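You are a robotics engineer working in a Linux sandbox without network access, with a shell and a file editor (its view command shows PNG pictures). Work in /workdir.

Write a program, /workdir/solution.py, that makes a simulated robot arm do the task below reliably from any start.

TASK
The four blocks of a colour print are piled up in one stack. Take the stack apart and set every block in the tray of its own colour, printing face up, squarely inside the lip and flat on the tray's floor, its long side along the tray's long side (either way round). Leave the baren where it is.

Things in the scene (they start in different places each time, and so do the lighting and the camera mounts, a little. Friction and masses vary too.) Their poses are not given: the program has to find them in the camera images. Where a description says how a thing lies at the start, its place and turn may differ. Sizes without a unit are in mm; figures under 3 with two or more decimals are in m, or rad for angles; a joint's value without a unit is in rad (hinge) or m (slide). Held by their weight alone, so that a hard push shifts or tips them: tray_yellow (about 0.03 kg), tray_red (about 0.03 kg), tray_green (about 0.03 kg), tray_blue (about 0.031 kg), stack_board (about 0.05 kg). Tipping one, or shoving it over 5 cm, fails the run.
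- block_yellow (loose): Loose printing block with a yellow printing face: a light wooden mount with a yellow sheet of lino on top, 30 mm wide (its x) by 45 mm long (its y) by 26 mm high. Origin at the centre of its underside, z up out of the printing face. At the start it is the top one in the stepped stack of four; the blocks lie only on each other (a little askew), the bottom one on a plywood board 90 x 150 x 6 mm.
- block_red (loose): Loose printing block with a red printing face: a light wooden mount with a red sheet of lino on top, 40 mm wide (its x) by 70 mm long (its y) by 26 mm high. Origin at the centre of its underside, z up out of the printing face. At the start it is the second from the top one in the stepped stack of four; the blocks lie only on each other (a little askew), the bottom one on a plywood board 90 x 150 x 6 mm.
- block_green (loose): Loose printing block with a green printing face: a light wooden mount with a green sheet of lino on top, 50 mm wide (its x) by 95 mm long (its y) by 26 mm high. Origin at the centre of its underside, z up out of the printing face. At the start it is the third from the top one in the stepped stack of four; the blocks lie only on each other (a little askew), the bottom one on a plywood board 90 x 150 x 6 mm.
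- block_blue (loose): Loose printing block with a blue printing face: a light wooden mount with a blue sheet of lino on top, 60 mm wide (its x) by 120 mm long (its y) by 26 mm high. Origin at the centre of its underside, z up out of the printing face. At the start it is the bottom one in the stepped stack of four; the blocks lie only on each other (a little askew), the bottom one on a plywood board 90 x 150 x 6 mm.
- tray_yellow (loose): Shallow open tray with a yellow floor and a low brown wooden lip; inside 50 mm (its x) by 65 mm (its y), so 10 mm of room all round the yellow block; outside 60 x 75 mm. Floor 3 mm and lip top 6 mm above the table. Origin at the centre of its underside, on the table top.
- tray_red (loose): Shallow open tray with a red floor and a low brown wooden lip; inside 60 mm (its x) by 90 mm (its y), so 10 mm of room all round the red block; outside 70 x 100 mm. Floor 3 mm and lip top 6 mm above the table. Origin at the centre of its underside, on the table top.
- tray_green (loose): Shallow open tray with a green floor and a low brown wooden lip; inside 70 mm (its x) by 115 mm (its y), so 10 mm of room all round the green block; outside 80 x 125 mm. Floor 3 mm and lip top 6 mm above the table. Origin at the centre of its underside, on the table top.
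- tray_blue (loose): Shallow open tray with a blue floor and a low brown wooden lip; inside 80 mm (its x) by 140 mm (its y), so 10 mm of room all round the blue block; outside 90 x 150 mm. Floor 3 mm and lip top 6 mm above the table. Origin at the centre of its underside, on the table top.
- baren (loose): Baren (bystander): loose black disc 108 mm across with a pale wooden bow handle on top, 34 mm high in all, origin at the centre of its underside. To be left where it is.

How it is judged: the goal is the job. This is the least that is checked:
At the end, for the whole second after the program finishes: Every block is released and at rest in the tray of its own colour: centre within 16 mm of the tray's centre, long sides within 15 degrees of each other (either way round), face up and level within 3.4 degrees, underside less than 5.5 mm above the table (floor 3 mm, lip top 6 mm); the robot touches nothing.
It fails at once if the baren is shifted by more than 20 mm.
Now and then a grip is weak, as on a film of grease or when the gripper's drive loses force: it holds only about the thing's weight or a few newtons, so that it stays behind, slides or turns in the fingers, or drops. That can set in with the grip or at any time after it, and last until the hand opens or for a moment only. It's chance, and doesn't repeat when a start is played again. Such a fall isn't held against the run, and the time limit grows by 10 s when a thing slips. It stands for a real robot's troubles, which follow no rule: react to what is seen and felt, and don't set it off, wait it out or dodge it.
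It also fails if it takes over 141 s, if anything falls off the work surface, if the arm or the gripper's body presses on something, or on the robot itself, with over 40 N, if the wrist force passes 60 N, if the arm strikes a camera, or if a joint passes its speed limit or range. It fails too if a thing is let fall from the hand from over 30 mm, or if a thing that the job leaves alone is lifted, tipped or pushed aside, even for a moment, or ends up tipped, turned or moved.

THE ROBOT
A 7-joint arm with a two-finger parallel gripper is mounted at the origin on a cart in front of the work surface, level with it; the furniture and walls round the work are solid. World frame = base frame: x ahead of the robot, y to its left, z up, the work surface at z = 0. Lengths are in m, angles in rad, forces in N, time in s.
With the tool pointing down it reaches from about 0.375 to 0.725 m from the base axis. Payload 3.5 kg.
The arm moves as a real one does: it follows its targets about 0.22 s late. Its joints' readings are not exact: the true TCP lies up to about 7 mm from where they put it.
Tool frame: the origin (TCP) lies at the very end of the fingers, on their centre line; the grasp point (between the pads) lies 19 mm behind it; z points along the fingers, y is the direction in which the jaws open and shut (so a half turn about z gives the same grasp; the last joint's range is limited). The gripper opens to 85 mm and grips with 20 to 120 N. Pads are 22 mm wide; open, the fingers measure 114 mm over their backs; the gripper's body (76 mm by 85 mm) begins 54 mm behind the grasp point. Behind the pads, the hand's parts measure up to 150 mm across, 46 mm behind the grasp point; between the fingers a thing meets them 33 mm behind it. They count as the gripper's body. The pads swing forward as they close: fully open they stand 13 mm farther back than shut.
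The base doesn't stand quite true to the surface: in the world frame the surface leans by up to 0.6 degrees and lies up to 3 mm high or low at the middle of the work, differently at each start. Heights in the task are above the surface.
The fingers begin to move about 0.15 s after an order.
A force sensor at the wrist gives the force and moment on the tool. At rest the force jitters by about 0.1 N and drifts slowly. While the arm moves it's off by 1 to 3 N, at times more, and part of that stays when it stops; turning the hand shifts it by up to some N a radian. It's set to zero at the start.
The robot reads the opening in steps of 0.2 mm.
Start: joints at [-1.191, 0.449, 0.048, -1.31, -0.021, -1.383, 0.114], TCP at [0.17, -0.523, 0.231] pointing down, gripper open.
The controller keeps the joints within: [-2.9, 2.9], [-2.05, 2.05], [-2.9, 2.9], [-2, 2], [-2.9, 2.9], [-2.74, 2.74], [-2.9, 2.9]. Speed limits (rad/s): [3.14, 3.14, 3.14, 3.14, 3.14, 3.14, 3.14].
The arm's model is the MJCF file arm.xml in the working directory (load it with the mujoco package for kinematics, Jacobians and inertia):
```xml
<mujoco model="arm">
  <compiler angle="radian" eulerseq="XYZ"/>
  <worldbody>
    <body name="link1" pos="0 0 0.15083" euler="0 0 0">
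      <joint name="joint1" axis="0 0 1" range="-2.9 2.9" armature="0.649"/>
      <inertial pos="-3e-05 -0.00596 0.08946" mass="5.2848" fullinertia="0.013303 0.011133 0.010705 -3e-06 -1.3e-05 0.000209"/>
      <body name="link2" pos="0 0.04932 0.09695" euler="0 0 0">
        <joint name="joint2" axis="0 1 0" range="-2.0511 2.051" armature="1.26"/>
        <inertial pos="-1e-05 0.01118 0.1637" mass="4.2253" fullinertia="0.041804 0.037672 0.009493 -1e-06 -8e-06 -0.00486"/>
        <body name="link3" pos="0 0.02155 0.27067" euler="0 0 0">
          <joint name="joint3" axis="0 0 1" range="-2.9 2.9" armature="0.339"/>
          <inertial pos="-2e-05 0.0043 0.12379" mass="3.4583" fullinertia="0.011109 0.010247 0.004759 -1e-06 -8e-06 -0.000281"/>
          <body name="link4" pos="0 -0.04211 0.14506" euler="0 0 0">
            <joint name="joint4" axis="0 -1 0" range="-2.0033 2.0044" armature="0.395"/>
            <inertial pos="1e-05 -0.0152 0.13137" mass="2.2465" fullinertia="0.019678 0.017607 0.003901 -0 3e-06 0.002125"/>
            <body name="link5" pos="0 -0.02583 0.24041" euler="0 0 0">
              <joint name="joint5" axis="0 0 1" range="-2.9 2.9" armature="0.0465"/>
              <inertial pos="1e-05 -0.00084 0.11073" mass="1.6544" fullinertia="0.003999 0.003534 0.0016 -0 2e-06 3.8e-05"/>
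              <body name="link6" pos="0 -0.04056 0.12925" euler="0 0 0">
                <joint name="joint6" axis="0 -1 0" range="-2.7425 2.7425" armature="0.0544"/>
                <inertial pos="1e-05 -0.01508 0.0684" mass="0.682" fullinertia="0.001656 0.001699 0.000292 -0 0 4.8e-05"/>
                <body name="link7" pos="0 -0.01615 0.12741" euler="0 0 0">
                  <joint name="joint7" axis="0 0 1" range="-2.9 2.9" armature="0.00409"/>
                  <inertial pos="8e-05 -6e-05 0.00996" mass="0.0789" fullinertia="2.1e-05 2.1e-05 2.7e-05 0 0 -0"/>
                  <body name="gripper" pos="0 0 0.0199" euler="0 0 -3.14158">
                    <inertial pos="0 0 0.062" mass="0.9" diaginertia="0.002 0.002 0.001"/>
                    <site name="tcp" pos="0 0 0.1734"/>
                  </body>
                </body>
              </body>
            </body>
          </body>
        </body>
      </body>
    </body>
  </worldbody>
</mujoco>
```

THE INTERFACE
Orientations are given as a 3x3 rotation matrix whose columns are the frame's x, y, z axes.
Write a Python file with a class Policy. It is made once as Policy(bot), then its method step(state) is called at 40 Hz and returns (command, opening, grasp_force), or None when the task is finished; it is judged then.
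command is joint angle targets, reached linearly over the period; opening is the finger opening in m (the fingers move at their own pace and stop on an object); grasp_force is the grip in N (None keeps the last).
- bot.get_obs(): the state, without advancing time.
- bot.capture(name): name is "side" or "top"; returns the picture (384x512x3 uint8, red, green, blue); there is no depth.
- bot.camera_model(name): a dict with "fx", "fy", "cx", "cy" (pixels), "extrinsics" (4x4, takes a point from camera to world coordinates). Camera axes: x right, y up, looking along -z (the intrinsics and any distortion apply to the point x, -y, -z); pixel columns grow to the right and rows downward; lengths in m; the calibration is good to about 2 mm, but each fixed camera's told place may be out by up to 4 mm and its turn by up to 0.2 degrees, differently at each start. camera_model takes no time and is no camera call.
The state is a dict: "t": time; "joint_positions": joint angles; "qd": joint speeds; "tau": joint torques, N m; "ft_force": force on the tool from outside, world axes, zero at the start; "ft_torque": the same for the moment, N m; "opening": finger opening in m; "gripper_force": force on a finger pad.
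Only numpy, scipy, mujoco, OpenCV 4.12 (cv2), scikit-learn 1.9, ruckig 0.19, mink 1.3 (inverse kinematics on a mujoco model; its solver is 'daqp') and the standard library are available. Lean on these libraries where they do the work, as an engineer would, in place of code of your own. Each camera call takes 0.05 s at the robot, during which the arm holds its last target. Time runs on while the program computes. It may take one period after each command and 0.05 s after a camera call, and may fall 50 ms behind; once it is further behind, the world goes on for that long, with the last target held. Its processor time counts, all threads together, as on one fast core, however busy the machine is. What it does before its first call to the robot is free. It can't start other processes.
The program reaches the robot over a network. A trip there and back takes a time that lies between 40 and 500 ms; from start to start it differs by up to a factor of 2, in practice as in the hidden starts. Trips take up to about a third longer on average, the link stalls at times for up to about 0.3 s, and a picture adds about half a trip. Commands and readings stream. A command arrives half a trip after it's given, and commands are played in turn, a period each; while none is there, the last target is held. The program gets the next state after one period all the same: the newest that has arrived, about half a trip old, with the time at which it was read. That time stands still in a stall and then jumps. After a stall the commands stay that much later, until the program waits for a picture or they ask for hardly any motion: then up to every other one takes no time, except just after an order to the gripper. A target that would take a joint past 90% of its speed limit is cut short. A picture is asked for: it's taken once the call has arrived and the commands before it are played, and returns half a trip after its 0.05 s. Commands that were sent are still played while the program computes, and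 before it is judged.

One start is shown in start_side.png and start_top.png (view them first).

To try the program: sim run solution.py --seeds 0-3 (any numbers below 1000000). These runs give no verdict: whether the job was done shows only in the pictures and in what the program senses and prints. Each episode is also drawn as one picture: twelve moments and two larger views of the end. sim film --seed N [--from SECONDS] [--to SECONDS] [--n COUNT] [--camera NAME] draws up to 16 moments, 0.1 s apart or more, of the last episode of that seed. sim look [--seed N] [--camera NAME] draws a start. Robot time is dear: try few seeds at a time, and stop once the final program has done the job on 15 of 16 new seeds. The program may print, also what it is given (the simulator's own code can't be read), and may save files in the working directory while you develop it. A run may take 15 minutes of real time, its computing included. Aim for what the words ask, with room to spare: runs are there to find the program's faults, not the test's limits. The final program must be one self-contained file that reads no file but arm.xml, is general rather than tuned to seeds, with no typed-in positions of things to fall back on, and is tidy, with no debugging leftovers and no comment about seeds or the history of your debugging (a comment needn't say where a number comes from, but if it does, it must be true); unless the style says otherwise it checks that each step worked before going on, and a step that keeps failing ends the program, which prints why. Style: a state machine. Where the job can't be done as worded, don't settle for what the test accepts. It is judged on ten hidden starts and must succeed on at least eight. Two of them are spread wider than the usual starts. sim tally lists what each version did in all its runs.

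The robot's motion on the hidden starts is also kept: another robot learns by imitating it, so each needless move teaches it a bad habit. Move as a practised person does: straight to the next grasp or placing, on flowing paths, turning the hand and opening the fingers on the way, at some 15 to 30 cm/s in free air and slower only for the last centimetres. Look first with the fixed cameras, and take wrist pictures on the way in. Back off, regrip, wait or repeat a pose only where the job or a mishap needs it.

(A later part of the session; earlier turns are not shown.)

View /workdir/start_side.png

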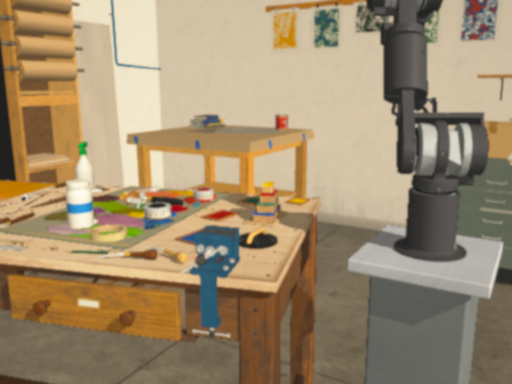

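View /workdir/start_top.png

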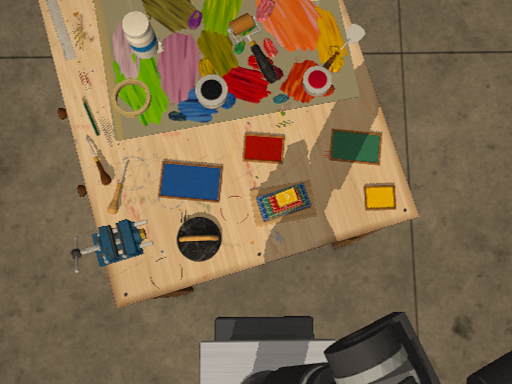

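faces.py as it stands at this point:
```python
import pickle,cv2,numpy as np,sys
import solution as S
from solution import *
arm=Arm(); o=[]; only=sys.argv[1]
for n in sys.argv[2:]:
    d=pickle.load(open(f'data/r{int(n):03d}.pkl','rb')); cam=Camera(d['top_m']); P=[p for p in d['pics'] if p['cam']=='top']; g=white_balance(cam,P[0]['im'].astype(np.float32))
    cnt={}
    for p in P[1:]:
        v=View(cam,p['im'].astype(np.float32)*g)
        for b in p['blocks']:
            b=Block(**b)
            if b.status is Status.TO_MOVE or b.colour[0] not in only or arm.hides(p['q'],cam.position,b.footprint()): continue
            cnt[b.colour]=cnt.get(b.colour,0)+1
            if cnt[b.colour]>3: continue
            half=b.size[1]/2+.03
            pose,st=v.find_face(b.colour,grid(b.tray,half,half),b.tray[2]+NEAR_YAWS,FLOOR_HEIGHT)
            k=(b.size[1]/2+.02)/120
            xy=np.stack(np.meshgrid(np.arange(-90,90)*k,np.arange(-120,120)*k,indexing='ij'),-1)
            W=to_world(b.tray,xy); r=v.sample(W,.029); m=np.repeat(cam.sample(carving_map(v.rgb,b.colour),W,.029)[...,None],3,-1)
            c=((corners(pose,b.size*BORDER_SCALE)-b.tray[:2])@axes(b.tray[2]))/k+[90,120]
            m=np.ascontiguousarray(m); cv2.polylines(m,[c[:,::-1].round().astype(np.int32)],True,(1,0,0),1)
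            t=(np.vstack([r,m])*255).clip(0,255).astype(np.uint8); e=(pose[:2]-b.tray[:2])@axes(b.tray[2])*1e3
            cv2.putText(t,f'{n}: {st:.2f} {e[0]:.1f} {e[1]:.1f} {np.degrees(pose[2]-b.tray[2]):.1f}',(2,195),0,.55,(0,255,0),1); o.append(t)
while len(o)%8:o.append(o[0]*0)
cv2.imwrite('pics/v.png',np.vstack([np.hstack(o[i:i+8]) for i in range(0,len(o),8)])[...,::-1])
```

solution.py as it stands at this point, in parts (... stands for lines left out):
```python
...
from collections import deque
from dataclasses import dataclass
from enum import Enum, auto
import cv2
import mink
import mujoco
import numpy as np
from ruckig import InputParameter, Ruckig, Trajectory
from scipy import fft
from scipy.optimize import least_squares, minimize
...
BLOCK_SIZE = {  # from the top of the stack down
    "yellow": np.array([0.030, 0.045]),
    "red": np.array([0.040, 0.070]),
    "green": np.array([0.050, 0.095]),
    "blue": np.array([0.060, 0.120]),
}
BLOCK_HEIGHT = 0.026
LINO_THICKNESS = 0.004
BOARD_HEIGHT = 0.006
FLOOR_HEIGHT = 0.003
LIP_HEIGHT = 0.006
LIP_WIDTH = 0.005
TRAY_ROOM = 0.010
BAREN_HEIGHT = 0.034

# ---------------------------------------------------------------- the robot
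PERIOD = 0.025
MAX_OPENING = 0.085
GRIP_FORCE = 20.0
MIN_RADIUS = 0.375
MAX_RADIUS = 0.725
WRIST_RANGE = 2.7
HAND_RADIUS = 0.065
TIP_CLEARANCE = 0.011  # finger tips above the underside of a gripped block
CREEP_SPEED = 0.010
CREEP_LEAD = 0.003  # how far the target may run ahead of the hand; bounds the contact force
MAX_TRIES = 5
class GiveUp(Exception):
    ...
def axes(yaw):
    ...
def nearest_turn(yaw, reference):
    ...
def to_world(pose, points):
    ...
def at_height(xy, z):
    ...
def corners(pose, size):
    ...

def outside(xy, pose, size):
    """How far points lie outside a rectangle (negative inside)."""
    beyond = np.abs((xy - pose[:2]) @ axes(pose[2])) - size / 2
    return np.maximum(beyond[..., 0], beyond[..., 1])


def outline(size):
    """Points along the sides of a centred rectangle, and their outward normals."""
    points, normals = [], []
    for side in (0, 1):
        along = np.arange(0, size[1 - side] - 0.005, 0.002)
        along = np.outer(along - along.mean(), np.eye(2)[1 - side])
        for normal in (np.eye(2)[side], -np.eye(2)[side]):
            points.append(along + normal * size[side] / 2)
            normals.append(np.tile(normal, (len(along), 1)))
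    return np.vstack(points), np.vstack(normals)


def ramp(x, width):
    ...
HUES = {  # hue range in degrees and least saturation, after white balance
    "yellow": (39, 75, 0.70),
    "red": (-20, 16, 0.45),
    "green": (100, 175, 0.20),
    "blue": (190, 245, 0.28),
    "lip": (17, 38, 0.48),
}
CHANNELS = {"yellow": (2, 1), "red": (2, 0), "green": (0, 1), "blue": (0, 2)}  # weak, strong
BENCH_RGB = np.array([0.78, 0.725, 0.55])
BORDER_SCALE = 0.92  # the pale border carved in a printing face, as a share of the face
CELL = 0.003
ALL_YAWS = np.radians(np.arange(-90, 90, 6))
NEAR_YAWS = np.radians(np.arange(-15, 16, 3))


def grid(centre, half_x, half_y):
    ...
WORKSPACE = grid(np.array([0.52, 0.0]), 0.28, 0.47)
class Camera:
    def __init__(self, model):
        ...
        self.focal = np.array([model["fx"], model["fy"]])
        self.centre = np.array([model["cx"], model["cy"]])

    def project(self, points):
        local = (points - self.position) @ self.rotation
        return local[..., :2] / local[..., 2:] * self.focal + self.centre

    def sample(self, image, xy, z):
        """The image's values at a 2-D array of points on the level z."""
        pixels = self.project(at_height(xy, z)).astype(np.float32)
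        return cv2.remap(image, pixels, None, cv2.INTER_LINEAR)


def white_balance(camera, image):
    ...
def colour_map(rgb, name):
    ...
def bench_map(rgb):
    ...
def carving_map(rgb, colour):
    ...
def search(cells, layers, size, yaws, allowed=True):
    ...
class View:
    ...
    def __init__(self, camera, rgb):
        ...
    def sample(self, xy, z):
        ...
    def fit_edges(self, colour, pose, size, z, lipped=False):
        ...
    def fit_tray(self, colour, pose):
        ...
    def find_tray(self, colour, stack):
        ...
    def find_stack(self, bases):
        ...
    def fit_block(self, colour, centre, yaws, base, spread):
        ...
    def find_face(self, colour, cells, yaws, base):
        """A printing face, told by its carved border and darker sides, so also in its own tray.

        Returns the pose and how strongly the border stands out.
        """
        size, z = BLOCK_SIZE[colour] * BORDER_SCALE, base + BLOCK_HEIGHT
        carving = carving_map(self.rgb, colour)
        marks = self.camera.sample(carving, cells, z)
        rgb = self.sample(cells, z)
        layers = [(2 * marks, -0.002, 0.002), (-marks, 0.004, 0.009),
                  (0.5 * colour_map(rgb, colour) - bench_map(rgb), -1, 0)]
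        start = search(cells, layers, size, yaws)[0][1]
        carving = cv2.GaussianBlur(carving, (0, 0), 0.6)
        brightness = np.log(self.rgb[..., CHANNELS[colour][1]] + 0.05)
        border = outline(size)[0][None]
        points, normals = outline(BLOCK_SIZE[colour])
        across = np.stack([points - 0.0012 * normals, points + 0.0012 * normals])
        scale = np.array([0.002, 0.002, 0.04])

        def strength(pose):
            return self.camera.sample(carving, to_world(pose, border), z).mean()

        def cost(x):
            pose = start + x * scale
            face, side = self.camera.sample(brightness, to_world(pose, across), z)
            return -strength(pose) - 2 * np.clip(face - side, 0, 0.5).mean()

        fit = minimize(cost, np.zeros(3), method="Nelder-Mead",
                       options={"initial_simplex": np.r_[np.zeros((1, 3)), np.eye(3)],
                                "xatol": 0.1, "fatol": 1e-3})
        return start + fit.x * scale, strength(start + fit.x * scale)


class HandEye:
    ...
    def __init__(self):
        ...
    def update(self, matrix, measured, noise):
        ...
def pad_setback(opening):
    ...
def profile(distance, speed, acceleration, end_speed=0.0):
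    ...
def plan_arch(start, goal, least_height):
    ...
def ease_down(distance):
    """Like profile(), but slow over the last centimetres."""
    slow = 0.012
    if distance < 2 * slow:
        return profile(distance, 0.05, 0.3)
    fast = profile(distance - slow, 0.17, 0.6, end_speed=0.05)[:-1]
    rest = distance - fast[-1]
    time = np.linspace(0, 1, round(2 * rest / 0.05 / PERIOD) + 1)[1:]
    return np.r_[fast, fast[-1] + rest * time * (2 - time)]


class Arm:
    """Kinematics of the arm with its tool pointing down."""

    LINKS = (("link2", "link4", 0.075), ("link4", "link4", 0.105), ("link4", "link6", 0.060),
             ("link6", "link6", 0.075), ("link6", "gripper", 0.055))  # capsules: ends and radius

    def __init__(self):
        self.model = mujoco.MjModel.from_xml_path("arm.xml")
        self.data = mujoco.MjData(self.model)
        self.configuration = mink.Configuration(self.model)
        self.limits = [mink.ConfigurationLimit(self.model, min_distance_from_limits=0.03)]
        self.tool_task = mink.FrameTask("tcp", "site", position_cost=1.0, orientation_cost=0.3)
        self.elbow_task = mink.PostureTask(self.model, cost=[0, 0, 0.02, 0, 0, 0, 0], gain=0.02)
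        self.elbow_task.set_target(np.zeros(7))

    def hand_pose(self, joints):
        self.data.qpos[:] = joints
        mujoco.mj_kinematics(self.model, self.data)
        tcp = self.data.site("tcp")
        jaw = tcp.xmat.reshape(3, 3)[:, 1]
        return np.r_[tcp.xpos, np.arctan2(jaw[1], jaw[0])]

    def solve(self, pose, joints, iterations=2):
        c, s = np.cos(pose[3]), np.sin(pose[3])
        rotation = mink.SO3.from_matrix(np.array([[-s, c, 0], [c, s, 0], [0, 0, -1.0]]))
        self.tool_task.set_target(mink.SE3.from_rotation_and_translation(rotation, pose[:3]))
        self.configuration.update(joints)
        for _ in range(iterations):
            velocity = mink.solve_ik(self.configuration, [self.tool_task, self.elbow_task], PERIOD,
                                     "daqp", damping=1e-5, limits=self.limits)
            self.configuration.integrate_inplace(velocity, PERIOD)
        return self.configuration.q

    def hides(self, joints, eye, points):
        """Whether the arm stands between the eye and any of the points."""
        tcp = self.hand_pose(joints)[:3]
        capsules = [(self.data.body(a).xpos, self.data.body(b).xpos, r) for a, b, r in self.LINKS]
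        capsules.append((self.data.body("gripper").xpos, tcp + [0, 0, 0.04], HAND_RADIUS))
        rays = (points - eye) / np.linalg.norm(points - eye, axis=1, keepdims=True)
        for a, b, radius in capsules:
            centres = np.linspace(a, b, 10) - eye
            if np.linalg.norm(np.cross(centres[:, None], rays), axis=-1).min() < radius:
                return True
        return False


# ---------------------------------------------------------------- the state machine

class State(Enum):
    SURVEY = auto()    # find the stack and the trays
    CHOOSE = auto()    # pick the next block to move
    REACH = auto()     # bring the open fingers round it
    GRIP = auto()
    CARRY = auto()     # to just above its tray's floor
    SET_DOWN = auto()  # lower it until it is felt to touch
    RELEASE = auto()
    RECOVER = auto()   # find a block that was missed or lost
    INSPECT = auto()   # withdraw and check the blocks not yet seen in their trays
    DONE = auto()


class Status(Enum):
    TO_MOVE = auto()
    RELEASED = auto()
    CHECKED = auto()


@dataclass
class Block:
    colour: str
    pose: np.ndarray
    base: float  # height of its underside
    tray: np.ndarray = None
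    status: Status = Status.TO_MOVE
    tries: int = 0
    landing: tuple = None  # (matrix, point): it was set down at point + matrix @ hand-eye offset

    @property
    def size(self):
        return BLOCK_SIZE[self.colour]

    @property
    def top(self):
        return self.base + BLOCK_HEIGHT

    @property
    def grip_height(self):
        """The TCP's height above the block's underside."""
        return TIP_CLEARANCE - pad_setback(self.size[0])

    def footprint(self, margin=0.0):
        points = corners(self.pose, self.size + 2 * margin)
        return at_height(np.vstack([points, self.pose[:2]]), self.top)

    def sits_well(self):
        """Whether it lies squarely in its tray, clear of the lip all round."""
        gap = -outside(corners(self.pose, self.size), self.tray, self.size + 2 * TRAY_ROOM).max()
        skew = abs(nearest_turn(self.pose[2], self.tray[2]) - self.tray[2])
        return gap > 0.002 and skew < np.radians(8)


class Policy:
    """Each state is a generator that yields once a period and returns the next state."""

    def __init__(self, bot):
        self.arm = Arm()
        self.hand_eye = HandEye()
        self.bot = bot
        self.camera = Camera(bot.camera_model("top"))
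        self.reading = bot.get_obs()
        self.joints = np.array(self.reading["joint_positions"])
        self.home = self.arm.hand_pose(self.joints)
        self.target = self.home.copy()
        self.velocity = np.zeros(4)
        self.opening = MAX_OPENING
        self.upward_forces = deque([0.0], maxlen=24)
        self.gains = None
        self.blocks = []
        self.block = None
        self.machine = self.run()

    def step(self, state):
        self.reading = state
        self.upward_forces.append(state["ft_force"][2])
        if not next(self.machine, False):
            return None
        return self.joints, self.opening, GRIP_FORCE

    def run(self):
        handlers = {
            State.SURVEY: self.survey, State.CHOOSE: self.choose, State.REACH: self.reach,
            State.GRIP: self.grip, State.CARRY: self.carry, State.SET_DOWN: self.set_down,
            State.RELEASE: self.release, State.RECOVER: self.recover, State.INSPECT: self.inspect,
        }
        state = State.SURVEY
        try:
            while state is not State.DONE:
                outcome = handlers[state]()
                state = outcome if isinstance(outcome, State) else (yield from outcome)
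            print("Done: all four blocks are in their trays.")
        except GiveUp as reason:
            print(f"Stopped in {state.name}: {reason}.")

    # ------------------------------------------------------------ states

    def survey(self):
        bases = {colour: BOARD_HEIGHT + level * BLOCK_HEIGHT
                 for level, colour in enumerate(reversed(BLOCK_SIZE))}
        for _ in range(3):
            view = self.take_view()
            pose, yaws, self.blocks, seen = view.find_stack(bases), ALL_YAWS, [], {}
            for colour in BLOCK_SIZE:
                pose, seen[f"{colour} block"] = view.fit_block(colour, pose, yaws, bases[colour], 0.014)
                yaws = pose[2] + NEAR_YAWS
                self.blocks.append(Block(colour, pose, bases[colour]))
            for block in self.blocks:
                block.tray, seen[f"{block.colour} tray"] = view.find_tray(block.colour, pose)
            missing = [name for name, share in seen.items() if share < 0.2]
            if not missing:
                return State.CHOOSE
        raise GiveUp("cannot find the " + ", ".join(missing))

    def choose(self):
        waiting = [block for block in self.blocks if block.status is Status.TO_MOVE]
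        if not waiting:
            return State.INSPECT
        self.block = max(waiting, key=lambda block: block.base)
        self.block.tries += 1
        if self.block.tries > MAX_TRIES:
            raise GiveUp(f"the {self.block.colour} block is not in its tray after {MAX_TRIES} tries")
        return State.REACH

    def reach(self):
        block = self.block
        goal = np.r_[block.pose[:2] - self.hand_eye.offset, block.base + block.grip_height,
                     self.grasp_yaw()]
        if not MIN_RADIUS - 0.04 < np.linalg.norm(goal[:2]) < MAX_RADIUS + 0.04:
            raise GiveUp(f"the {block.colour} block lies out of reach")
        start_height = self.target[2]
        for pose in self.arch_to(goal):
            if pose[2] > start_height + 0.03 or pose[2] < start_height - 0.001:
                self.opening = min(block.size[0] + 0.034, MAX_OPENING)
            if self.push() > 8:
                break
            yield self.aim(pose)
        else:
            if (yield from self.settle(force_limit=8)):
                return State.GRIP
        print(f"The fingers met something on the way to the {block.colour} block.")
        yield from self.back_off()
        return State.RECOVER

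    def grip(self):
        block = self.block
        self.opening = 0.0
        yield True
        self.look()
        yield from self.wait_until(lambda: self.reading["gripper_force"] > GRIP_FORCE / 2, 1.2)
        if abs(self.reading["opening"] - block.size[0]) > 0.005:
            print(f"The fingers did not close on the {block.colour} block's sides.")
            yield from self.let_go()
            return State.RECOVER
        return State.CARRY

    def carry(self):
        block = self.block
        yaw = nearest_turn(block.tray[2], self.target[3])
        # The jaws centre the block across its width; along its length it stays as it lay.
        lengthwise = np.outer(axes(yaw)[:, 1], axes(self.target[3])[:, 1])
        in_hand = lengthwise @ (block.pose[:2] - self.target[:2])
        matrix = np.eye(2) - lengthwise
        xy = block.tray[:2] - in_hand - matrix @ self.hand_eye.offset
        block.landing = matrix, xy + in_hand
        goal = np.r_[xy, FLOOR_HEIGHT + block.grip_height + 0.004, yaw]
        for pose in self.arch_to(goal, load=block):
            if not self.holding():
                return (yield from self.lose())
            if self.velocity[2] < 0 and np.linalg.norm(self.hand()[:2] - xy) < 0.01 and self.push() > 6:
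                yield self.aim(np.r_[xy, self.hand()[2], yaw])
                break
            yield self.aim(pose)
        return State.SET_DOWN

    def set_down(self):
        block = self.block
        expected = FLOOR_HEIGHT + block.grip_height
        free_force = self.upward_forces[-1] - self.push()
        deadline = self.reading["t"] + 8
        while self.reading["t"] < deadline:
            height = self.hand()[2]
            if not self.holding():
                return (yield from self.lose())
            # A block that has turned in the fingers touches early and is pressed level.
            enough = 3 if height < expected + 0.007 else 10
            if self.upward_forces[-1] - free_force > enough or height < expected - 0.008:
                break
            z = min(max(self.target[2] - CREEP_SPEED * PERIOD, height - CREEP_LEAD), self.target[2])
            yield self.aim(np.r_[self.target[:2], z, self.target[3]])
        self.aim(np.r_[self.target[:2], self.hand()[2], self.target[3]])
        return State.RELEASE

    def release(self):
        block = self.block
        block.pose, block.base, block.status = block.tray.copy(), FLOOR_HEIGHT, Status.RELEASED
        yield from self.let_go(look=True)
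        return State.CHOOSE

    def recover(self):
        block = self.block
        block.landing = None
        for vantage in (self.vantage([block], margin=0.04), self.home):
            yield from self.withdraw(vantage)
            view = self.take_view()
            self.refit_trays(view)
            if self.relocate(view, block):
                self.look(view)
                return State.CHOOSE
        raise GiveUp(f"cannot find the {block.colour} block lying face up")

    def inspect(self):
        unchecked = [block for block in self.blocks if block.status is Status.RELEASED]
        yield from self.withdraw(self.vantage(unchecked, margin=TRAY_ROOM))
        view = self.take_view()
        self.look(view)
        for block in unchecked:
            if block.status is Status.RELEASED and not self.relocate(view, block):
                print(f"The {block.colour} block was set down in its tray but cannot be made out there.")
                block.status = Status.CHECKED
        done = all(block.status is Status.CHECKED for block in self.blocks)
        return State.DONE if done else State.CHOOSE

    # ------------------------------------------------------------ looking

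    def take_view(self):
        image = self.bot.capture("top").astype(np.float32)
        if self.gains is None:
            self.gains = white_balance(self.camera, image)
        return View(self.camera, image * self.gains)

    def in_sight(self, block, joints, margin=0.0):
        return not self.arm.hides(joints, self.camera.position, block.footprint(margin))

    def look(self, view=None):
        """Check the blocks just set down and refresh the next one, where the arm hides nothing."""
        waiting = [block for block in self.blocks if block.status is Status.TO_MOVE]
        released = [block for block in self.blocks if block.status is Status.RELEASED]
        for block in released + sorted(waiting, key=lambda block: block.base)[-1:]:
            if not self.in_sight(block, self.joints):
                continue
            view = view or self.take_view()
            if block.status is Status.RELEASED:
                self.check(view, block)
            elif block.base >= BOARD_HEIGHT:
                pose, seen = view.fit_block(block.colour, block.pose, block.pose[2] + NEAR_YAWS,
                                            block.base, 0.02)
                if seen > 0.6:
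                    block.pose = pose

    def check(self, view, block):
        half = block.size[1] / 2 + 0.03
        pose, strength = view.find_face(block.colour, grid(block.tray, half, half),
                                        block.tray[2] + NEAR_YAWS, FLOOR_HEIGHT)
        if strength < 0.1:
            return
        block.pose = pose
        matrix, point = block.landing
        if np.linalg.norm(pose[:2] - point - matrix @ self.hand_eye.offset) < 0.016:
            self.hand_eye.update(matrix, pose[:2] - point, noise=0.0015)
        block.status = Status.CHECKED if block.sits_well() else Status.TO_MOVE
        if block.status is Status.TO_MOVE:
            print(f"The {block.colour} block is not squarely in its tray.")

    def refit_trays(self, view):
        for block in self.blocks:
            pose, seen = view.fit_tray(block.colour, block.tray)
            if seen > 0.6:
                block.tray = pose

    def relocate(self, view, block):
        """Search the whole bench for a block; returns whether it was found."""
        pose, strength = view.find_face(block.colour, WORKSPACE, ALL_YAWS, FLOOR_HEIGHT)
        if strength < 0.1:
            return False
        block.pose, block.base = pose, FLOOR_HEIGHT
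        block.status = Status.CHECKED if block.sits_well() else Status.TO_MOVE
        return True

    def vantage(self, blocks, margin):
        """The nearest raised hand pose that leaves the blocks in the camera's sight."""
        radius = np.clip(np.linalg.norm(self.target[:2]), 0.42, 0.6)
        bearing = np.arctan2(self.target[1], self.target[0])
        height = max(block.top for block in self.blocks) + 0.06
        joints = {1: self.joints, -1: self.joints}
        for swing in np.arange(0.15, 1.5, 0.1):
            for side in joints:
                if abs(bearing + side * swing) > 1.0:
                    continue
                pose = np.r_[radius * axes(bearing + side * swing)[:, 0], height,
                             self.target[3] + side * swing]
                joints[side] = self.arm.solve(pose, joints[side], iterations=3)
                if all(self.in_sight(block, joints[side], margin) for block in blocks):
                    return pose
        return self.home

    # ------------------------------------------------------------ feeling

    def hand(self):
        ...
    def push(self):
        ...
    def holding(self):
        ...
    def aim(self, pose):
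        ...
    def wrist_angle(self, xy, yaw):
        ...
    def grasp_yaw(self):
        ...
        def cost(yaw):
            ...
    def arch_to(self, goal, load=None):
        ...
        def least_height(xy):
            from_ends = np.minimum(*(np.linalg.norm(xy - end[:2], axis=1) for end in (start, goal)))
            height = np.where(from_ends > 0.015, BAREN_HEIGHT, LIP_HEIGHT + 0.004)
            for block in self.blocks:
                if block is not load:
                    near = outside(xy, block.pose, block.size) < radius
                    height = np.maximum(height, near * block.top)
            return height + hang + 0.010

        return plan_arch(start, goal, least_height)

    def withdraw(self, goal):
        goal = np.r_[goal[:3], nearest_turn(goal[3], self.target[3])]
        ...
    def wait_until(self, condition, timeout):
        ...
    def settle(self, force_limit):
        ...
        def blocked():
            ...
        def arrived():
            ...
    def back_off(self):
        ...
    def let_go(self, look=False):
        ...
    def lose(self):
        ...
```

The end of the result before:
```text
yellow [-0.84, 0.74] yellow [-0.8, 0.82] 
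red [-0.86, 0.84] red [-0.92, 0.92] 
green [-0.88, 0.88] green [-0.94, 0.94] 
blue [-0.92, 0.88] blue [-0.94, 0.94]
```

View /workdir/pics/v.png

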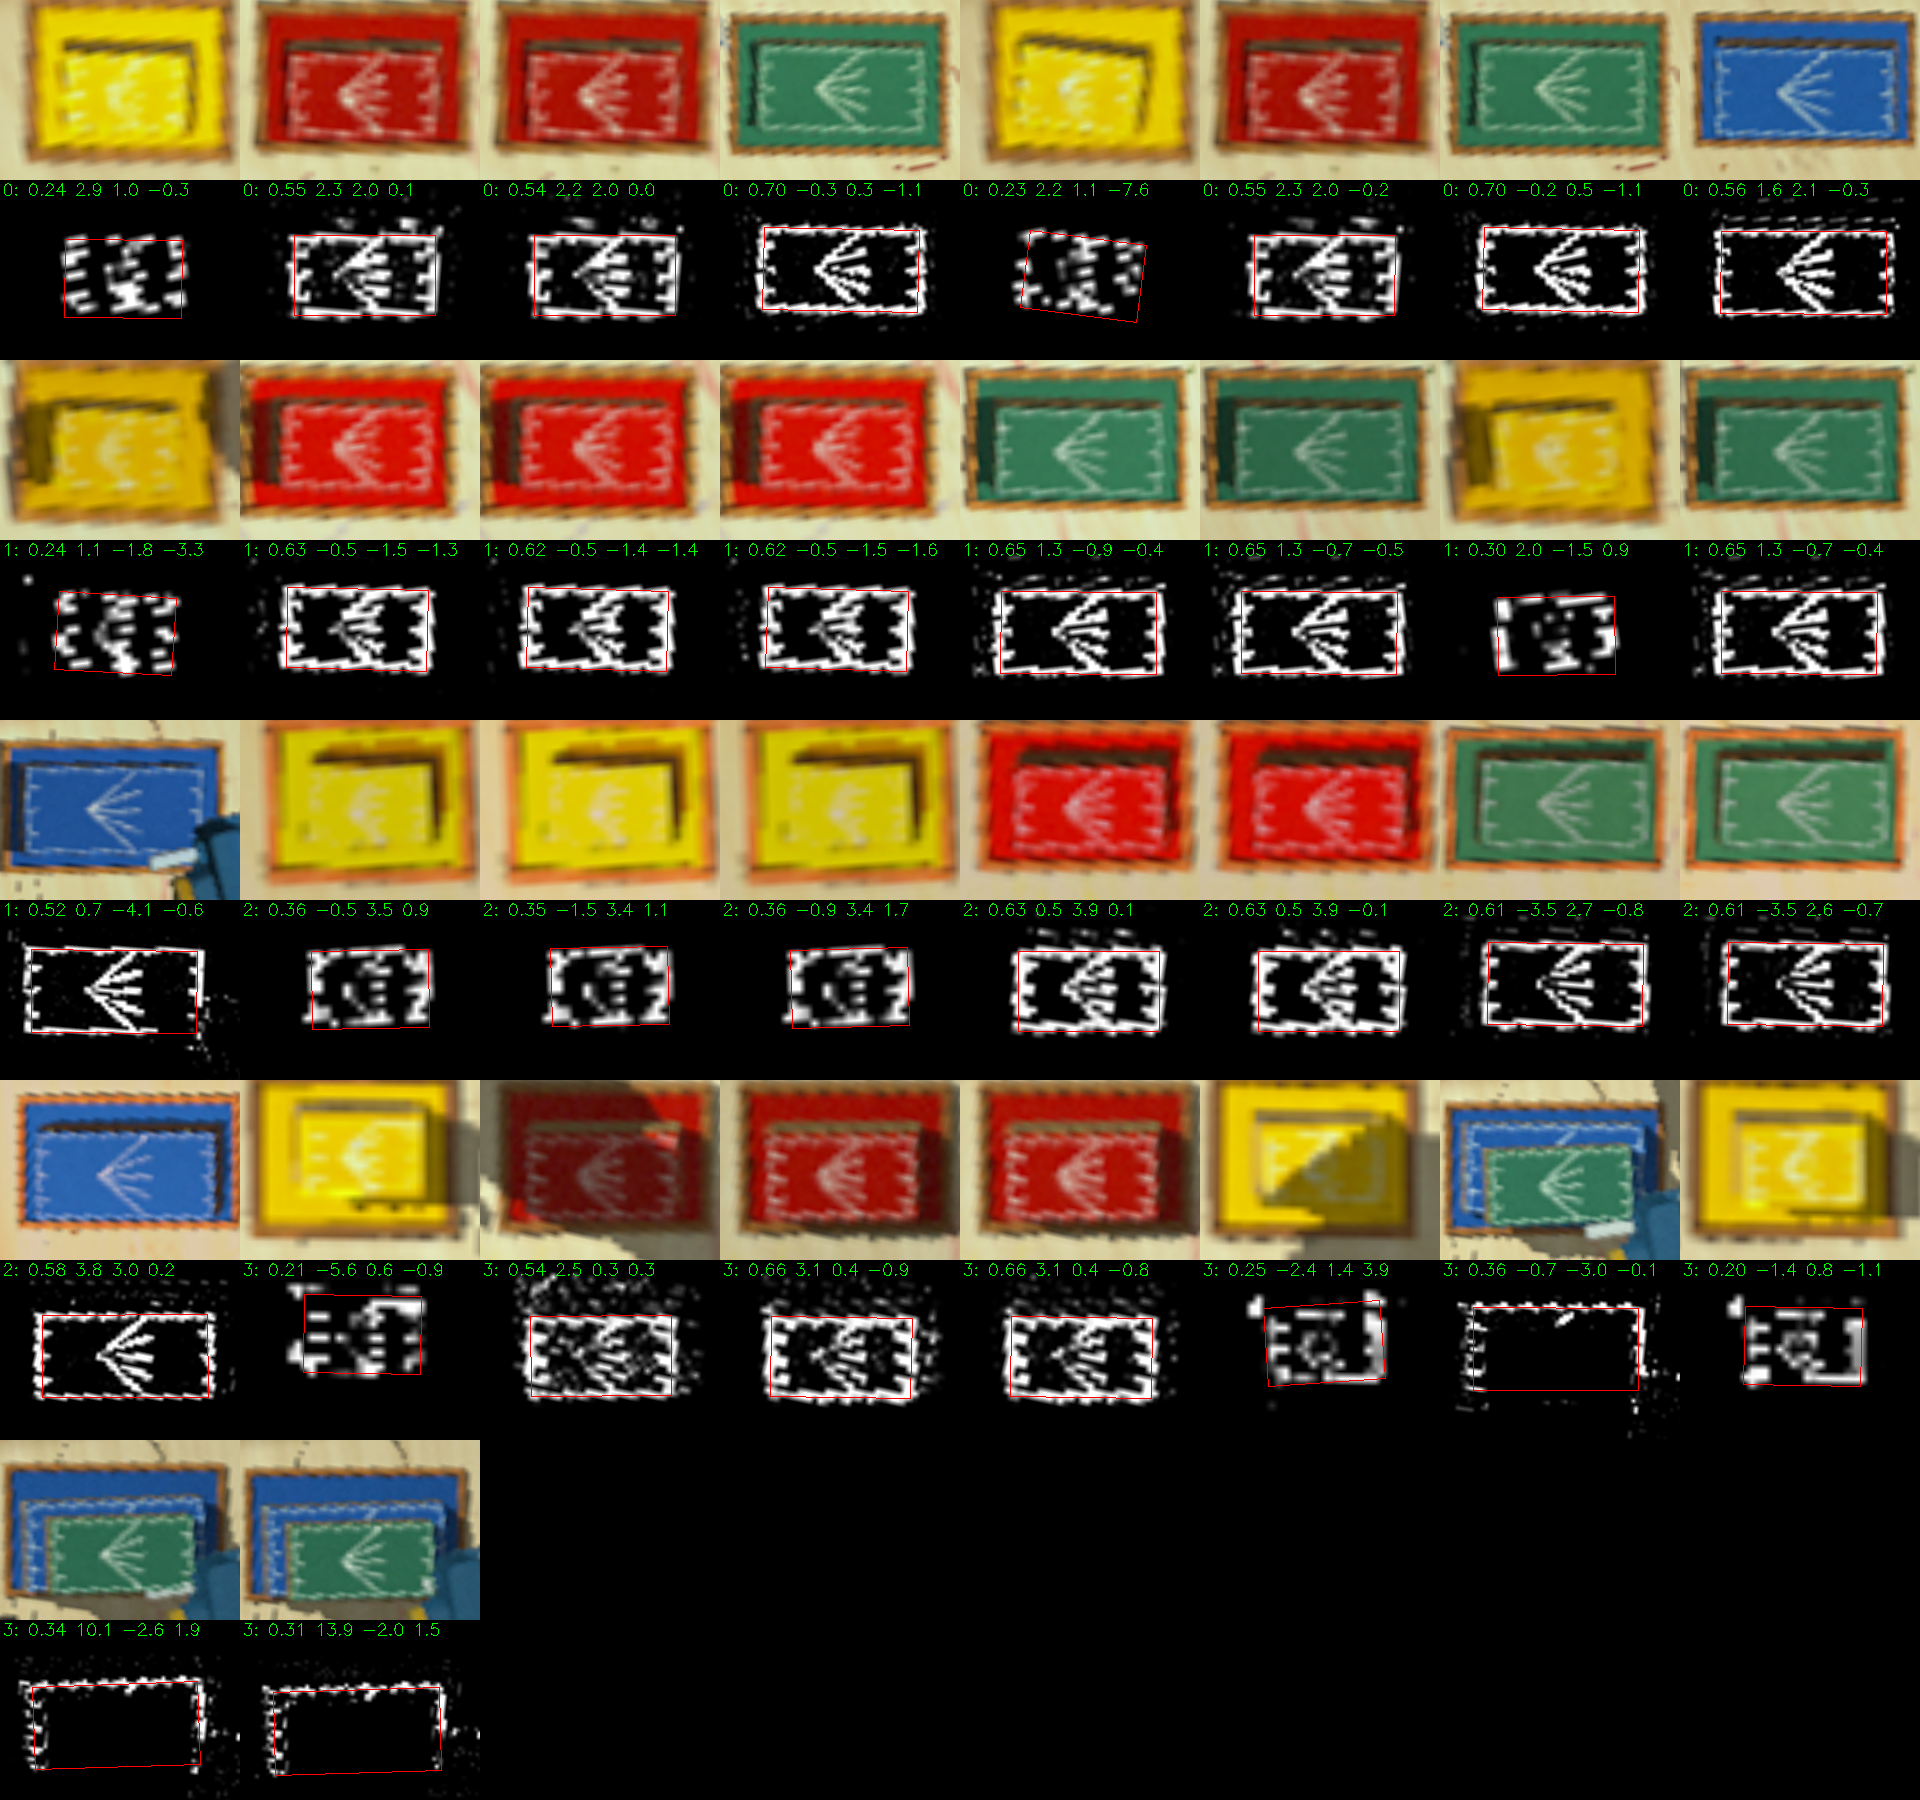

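```bash
cd /workdir; python3 - <<'E'
s=open('solution.py').read()
def rep(a,b):
    global s
    assert s.count(a)==1,a
    s=s.replace(a,b)
def between(a,b,new):
    global s
    i=s.index(a); j=s.index(b,i); s=s[:i]+new+s[j:]
rep("BORDER_SCALE = 0.92  # the pale border carved in a printing face, as a share of the face","BORDER_INSET = 0.003  # of the pale border carved in each printing face")
rep("BLOCK_SIZE[colour] * BORDER_SCALE","BLOCK_SIZE[colour] - 2 * BORDER_INSET")
rep("BOARD_HEIGHT = 0.006\n","BOARD_SIZE = np.array([0.090, 0.150])\nBOARD_HEIGHT = 0.006\n")
rep("def outline(size):",'''def overlap(pose_a, size_a, pose_b, size_b):
    """Whether two rectangles overlap."""
    a, b = ((1e3 * corners(*shape)).astype(np.float32) for shape in ((pose_a, size_a), (pose_b, size_b)))
    return cv2.intersectConvexConvex(a, b)[0] > 0


def outline(size):''')
rep('''    def sample(self, image, xy, z):''','''    def along_ray(self, xy, z, new_z):
        """Where the line of sight through (xy, z) meets the level new_z."""
        eye = self.position
        return eye[:2] + (xy - eye[:2]) * (eye[2] - new_z) / (eye[2] - z)

    def sample(self, image, xy, z):''')
rep("noise=0.0015","noise=0.0025")
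rep('''    tries: int = 0
''','''    tries: int = 0
    leaning: bool = False
''')
rep('''    def sits_well(self):''','''    def hindered_by(self, other):
        """How much another block is in the way of moving this one: 0 if not at all."""
        if other.base > self.base and overlap(self.pose, self.size - 0.006, other.pose, other.size):
            return 4
        if overlap(self.tray, self.size + TRAY_ROOM, other.pose, other.size):
            return 2
        fingers = np.array([self.size[0] + 0.064, 0.030])
        return int(other.top > self.base + 0.005 and overlap(self.pose, fingers, other.pose, other.size))

    def sits_well(self):''')
rep("return gap > 0.002 and skew < np.radians(8)","return self.base < BLOCK_HEIGHT / 2 and gap > 0.002 and skew < np.radians(8)")
between("    def choose(self):","        self.block.tries += 1",'''    def choose(self):
        self.block = self.next_block()
        if self.block is None:
            return State.INSPECT
''')
rep('''        start_height = self.target[2]
''','''        opening = min(block.size[0] + (0.016 if self.hindrance(block) else 0.034), MAX_OPENING)
        start_height = self.target[2]
''')
rep("self.opening = min(block.size[0] + 0.034, MAX_OPENING)","self.opening = opening")
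rep('''        if abs(self.reading["opening"] - block.size[0]) > 0.005:''','''        if not -0.004 < self.reading["opening"] - block.size[0] < (0.018 if block.leaning else 0.006):''')
rep('''        block.pose, block.base, block.status = block.tray.copy(), FLOOR_HEIGHT, Status.RELEASED
''','''        block.pose, block.base, block.leaning = block.tray.copy(), FLOOR_HEIGHT, False
        block.status = Status.RELEASED
''')
rep('''            if self.relocate(view, block):
                self.look(view)
''','''            if self.relocate(view, block):
                for other in self.others(block):
                    near = overlap(block.pose, block.size + 0.04, other.pose, other.size)
                    if near and other.status is Status.CHECKED:
                        other.status, other.landing = Status.RELEASED, None
''')
rep('''    # ------------------------------------------------------------ looking
''','''    # ------------------------------------------------------------ order of work

    def others(self, block):
        return [other for other in self.blocks if other is not block]

    def hindrance(self, block):
        return max(block.hindered_by(other) for other in self.others(block))

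    def next_block(self):
        """The least hindered block still to move, the nearest among equals; None if there is none."""
        waiting = [block for block in self.blocks if block.status is Status.TO_MOVE]
        return min(waiting, default=None, key=lambda block: (
            self.hindrance(block), np.linalg.norm(block.pose[:2] - self.target[:2])))

    # ------------------------------------------------------------ looking
''')
between("    def look(self","    def refit_trays",'''    def look(self, view=None):
        """Check the blocks just set down and refresh the next one, where the arm hides nothing."""
        upcoming = self.next_block()
        for block in self.blocks:
            wanted = block.status is Status.RELEASED or block is upcoming
            if wanted and self.in_sight(block, self.joints):
                view = view or self.take_view()
                if block is upcoming:
                    self.refresh(view, block)
                else:
                    self.check(view, block)

    def refresh(self, view, block):
        if overlap(block.pose, block.size, block.tray, block.size + 2 * TRAY_ROOM):
            return
        pose, seen = view.fit_block(block.colour, block.pose, block.pose[2] + NEAR_YAWS, block.base, 0.02)
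        if seen > 0.6:
            block.pose = pose

    def check(self, view, block):
        half = block.size[1] / 2 + 0.03
        pose, strength = view.find_face(block.colour, grid(block.tray, half, half),
                                        block.tray[2] + NEAR_YAWS, FLOOR_HEIGHT)
        if strength < 0.1:
            return
        block.pose = pose
        if block.landing:
            matrix, point = block.landing
            if np.linalg.norm(pose[:2] - point - matrix @ self.hand_eye.offset) < 0.016:
                self.hand_eye.update(matrix, pose[:2] - point, noise=0.0025)
        block.status = Status.CHECKED if block.sits_well() else Status.TO_MOVE
        if block.status is Status.TO_MOVE:
            print(f"The {block.colour} block is not squarely in its tray.")

''')
between("    def relocate(self","    def vantage",'''    def relocate(self, view, block):
        """Search the whole bench for a block and work out what it rests on; False if not found."""
        pose, strength = view.find_face(block.colour, WORKSPACE, ALL_YAWS, 0.0)
        if strength < 0.1:
            return False
        supports = [(other.tray, other.size + 2 * TRAY_ROOM, FLOOR_HEIGHT) for other in self.blocks]
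        supports.append((self.board, BOARD_SIZE, BOARD_HEIGHT))
        supports += [(other.pose, other.size, other.top) for other in self.others(block)]
        block.pose, block.base = pose, 0.0
        for where, size, height in supports:
            xy = self.camera.along_ray(pose[:2], BLOCK_HEIGHT, height + BLOCK_HEIGHT)
            if height > block.base and outside(xy, where, size) < 0:
                block.pose, block.base = np.r_[xy, pose[2]], height
        self.refresh(view, block)
        block.leaning = any(block.base < other.top < block.top + 0.01
                            and overlap(block.pose, block.size - 0.008, other.pose, other.size)
                            for other in self.others(block))
        if block.leaning:
            block.base += BLOCK_HEIGHT / 2
        block.status = Status.CHECKED if block.sits_well() else Status.TO_MOVE
        return True

''')
rep('''            missing = [''','''            self.board = pose
            missing = [''')
rep('''        self.gains = None
''','''        self.gains = None
        self.board = None
''')
rep('''                    height = np.maximum(height, near * block.top)
            return height + hang + 0.010
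''','''                    height = np.maximum(height, near * block.top)
            height += hang + 0.010
            if load:  # rise straight at first, so that a block that stays behind is not dragged
                leaving = np.linalg.norm(xy - start[:2], axis=1) < 0.015
                height = np.maximum(height, leaving * (start[2] + 0.016))
            return height
''')
open('solution.py','w').write(s)
E
sed -i 's/b.size\*BORDER_SCALE/b.size-.006/' faces.py
cat > runs.sh <<'E'
for s in "$@"; do sim run dev.py --seeds $s | grep -v -E "drawn|^1 run|printed" | sed 's/peaks (.*):/peaks/'; done
E
bash runs.sh 20 5 13 21 22 23 30 31
```

```text
seed 20: ran (30.76 s, 0.23 s of it while the program computed)
  peaks {'wrist_N': 22.39, 'joint_speed': 0.32}
    data/r004.pkl
      11.3 check yellow CHECKED [-5.6  0.7] -0.8 E [-4.4  0. ]
      17.3 check red CHECKED [2.3 0.6] 0.2 E [-3.4  1. ]
      27.5 check green CHECKED [3.7 0.3] 0.1 E [-1.9 -0.6]
      29.2 check blue CHECKED [-2.8 -2.6] -0.1 E [-3.2 -1.7]
    Done: all four blocks are in their trays.
      touch ['y:-2.1', 'r:-0.6', 'g:0.9', 'b:-3.4']
seed 5: ran (30.57 s, 0.66 s of it while the program computed)
  peaks {'wrist_N': 16.01, 'joint_speed': 0.35}
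    data/r005.pkl
      10.3 check yellow CHECKED [-5.1  3.7] 1.4 E [-4.5  0.7]
      16.8 check red CHECKED [0.4 2.6] 0.3 E [-4.4  0.7]
      22.8 check green CHECKED [0.9 1.5] -0.2 E [-4.1  0.8]
      29.0 check blue CHECKED [3.7 3.9] 0.1 E [-3.2  3. ]
    Done: all four blocks are in their trays.
      touch ['y:-0.2', 'r:-1.9', 'g:-1.6', 'b:-3.1']
seed 13: ran (39.91 s, 0.84 s of it while the program computed)
  peaks {'wrist_N': 15.28, 'joint_speed': 0.24}
    data/r006.pkl
    The yellow block slipped out of the fingers.
      15.1 check yellow CHECKED [ 2.4 -1.7] 0.1 E [ 1.9 -0.2]
      21.8 check red CHECKED [-3.9 -2.3] 0.8 E [-0.   0.8]
    The green block slipped out of the fingers.
      32.6 check green CHECKED [ 3. -0.] -0.4 E [1.2 2.5]
      38.3 check blue CHECKED [-2.5 -1.9] -0.3 E [0.3 2.6]
    Done: all four blocks are in their trays.
      touch ['y:0.0', 'r:1.4', 'g:-0.5', 'b:2.8']
seed 21: ran (29.77 s, 0.47 s of it while the program computed)
  peaks {'wrist_N': 20.8, 'joint_speed': 0.3}
    data/r007.pkl
      11.8 check yellow CHECKED [-2.3 -1.9] 0.2 E [-2.   0.3]
      17.9 check red CHECKED [ 1.7 -1.3] -1.0 E [-1.2  0.2]
      23.3 check green CHECKED [ 2.9 -0.7] -0.8 E [0.1 1.6]
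      28.2 check blue CHECKED [ 4.5 -2.2] -0.1 E [1.8 3.1]
    Done: all four blocks are in their trays.
      touch ['y:-0.1', 'r:0.0', 'g:5.7', 'b:-0.3']
seed 22: stopped at 25.18 s: the program stopped with an error, or used up its computing time (25.18 s, 1.55 s of it while the program computed)
  peaks {'wrist_N': 15.76, 'joint_speed': 0.4}
    Traceback (most recent call last):
      File "/workdir/dev.py", line 29, in step
        r=super().step(st)
      File "/workdir/solution.py", line 543, in step
        if not next(self.machine, False):
               ~~~~^^^^^^^^^^^^^^^^^^^^^
      File "/workdir/solution.py", line 557, in run
        state = outcome if isinstance(outcome, State) else (yield from outcome)
                                                            ^^^^^^^^^^^^^^^^^^
      File "/workdir/solution.py", line 634, in carry
        for pose in self.arch_to(goal, load=block):
                    ~~~~~~~~~~~~^^^^^^^^^^^^^^^^^^
      File "/workdir/solution.py", line 855, in arch_to
        return plan_arch(start, goal, least_height)
      File "/workdir/solution.py", line 382, in plan_arch
        rise = start[2] + profile(peak - start[2], 0.2, 0.9)
                          ~~~~~~~^^^^^^^^^^^^^^^^^^^^^^^^^^^
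      File "/workdir/solution.py", line 362, in profile
        Ruckig(1).calculate(request, trajectory)
        ~~~~~~~~~~~~~~~~~~~^^^^^^^^^^^^^^^^^^^^^
    ruckig.RuckigError: 
    [ruckig] error in step 1, dof: 0 input: 
    inp.current_position = [0]
    inp.current_velocity = [0]
    inp.current_acceleration = [0]
    inp.target_position = [0.05000000000000002]
    inp.target_velocity = [0]
    inp.target_acceleration = [0]
    inp.max_velocity = [0.2]
    inp.max_acceleration = [0.9]
    inp.max_jerk = [5.4]
    inp.max_position = [inf]
    inp.min_position = [-inf]
    
    data/r008.pkl
      12.1 check yellow CHECKED [ 0.3 -1.8] 1.0 E [-0.2 -0.4]
      18.6 check red CHECKED [-3.4  0.3] -0.8 E [-1.7 -0.9]
seed 23: stopped at 28.32 s: the program stopped with an error, or used up its computing time (28.32 s, 1.22 s of it while the program computed)
  peaks {'wrist_N': 13.66, 'joint_speed': 0.3}
    Traceback (most recent call last):
      File "/workdir/dev.py", line 29, in step
        r=super().step(st)
      File "/workdir/solution.py", line 543, in step
        if not next(self.machine, False):
               ~~~~^^^^^^^^^^^^^^^^^^^^^
      File "/workdir/solution.py", line 557, in run
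        state = outcome if isinstance(outcome, State) else (yield from outcome)
                                                            ^^^^^^^^^^^^^^^^^^
      File "/workdir/solution.py", line 634, in carry
        for pose in self.arch_to(goal, load=block):
                    ~~~~~~~~~~~~^^^^^^^^^^^^^^^^^^
      File "/workdir/solution.py", line 855, in arch_to
        return plan_arch(start, goal, least_height)
      File "/workdir/solution.py", line 382, in plan_arch
        rise = start[2] + profile(peak - start[2], 0.2, 0.9)
                          ~~~~~~~^^^^^^^^^^^^^^^^^^^^^^^^^^^
      File "/workdir/solution.py", line 362, in profile
        Ruckig(1).calculate(request, trajectory)
        ~~~~~~~~~~~~~~~~~~~^^^^^^^^^^^^^^^^^^^^^
    ruckig.RuckigError: 
    [ruckig] error in step 1, dof: 0 input: 
    inp.current_position = [0]
    inp.current_velocity = [0]
    inp.current_acceleration = [0]
    inp.target_position = [0.05000000000000002]
    inp.target_velocity = [0]
    inp.target_acceleration = [0]
    inp.max_velocity = [0.2]
    inp.max_acceleration = [0.9]
    inp.max_jerk = [5.4]
    inp.max_position = [inf]
    inp.min_position = [-inf]
    
    data/r009.pkl
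      14.4 check yellow CHECKED [-0.4  0.7] -2.2 E [0.  0.4]
      17.3 check red CHECKED [-1.4  0.5] -0.3 E [-0.4  0.8]
    The green block slipped out of the fingers.
      27.8 check green CHECKED [1.9 0.1] 0.2 E [0.3 0.8]
seed 30: ran (34.16 s, 0.82 s of it while the program computed)
  peaks {'wrist_N': 20.94, 'joint_speed': 0.24}
    data/r010.pkl
      15.9 check red CHECKED [-3.4  0.4] -0.5 E [-2.6  0.4]
    The green block slipped out of the fingers.
      24.5 check yellow CHECKED [-6.  -1.2] 1.1 E [-4.2 -0.6]
      32.7 check green CHECKED [-5.6 -4.6] -0.1 E [-5.5 -1.6]
      32.7 check blue CHECKED [-4.5 -2.3] -0.2 E [-6.4 -2.5]
    Done: all four blocks are in their trays.
      touch ['y:-0.5', 'r:1.5', 'g:-2.2', 'b:-1.1']
seed 31: ran (40.36 s, 0.17 s of it while the program computed)
  peaks {'wrist_N': 21.49, 'joint_speed': 0.31}
    data/r011.pkl
      14.5 check yellow CHECKED [3.5 0.9] 1.0 E [ 2.7 -0.2]
      17.7 check red CHECKED [1.3 0.7] -1.0 E [1.9 0. ]
    The blue block slipped out of the fingers.
    The blue block slipped out of the fingers.
      37.2 check green CHECKED [ 3.9 -0.8] -0.3 E [3.1 1.4]
      38.8 check blue CHECKED [ 1.1 -0.2] -0.5 E [2.9 1.1]
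    Done: all four blocks are in their trays.
      touch ['y:-0.6', 'r:0.1', 'g:-1.0', 'b:1.0']
```

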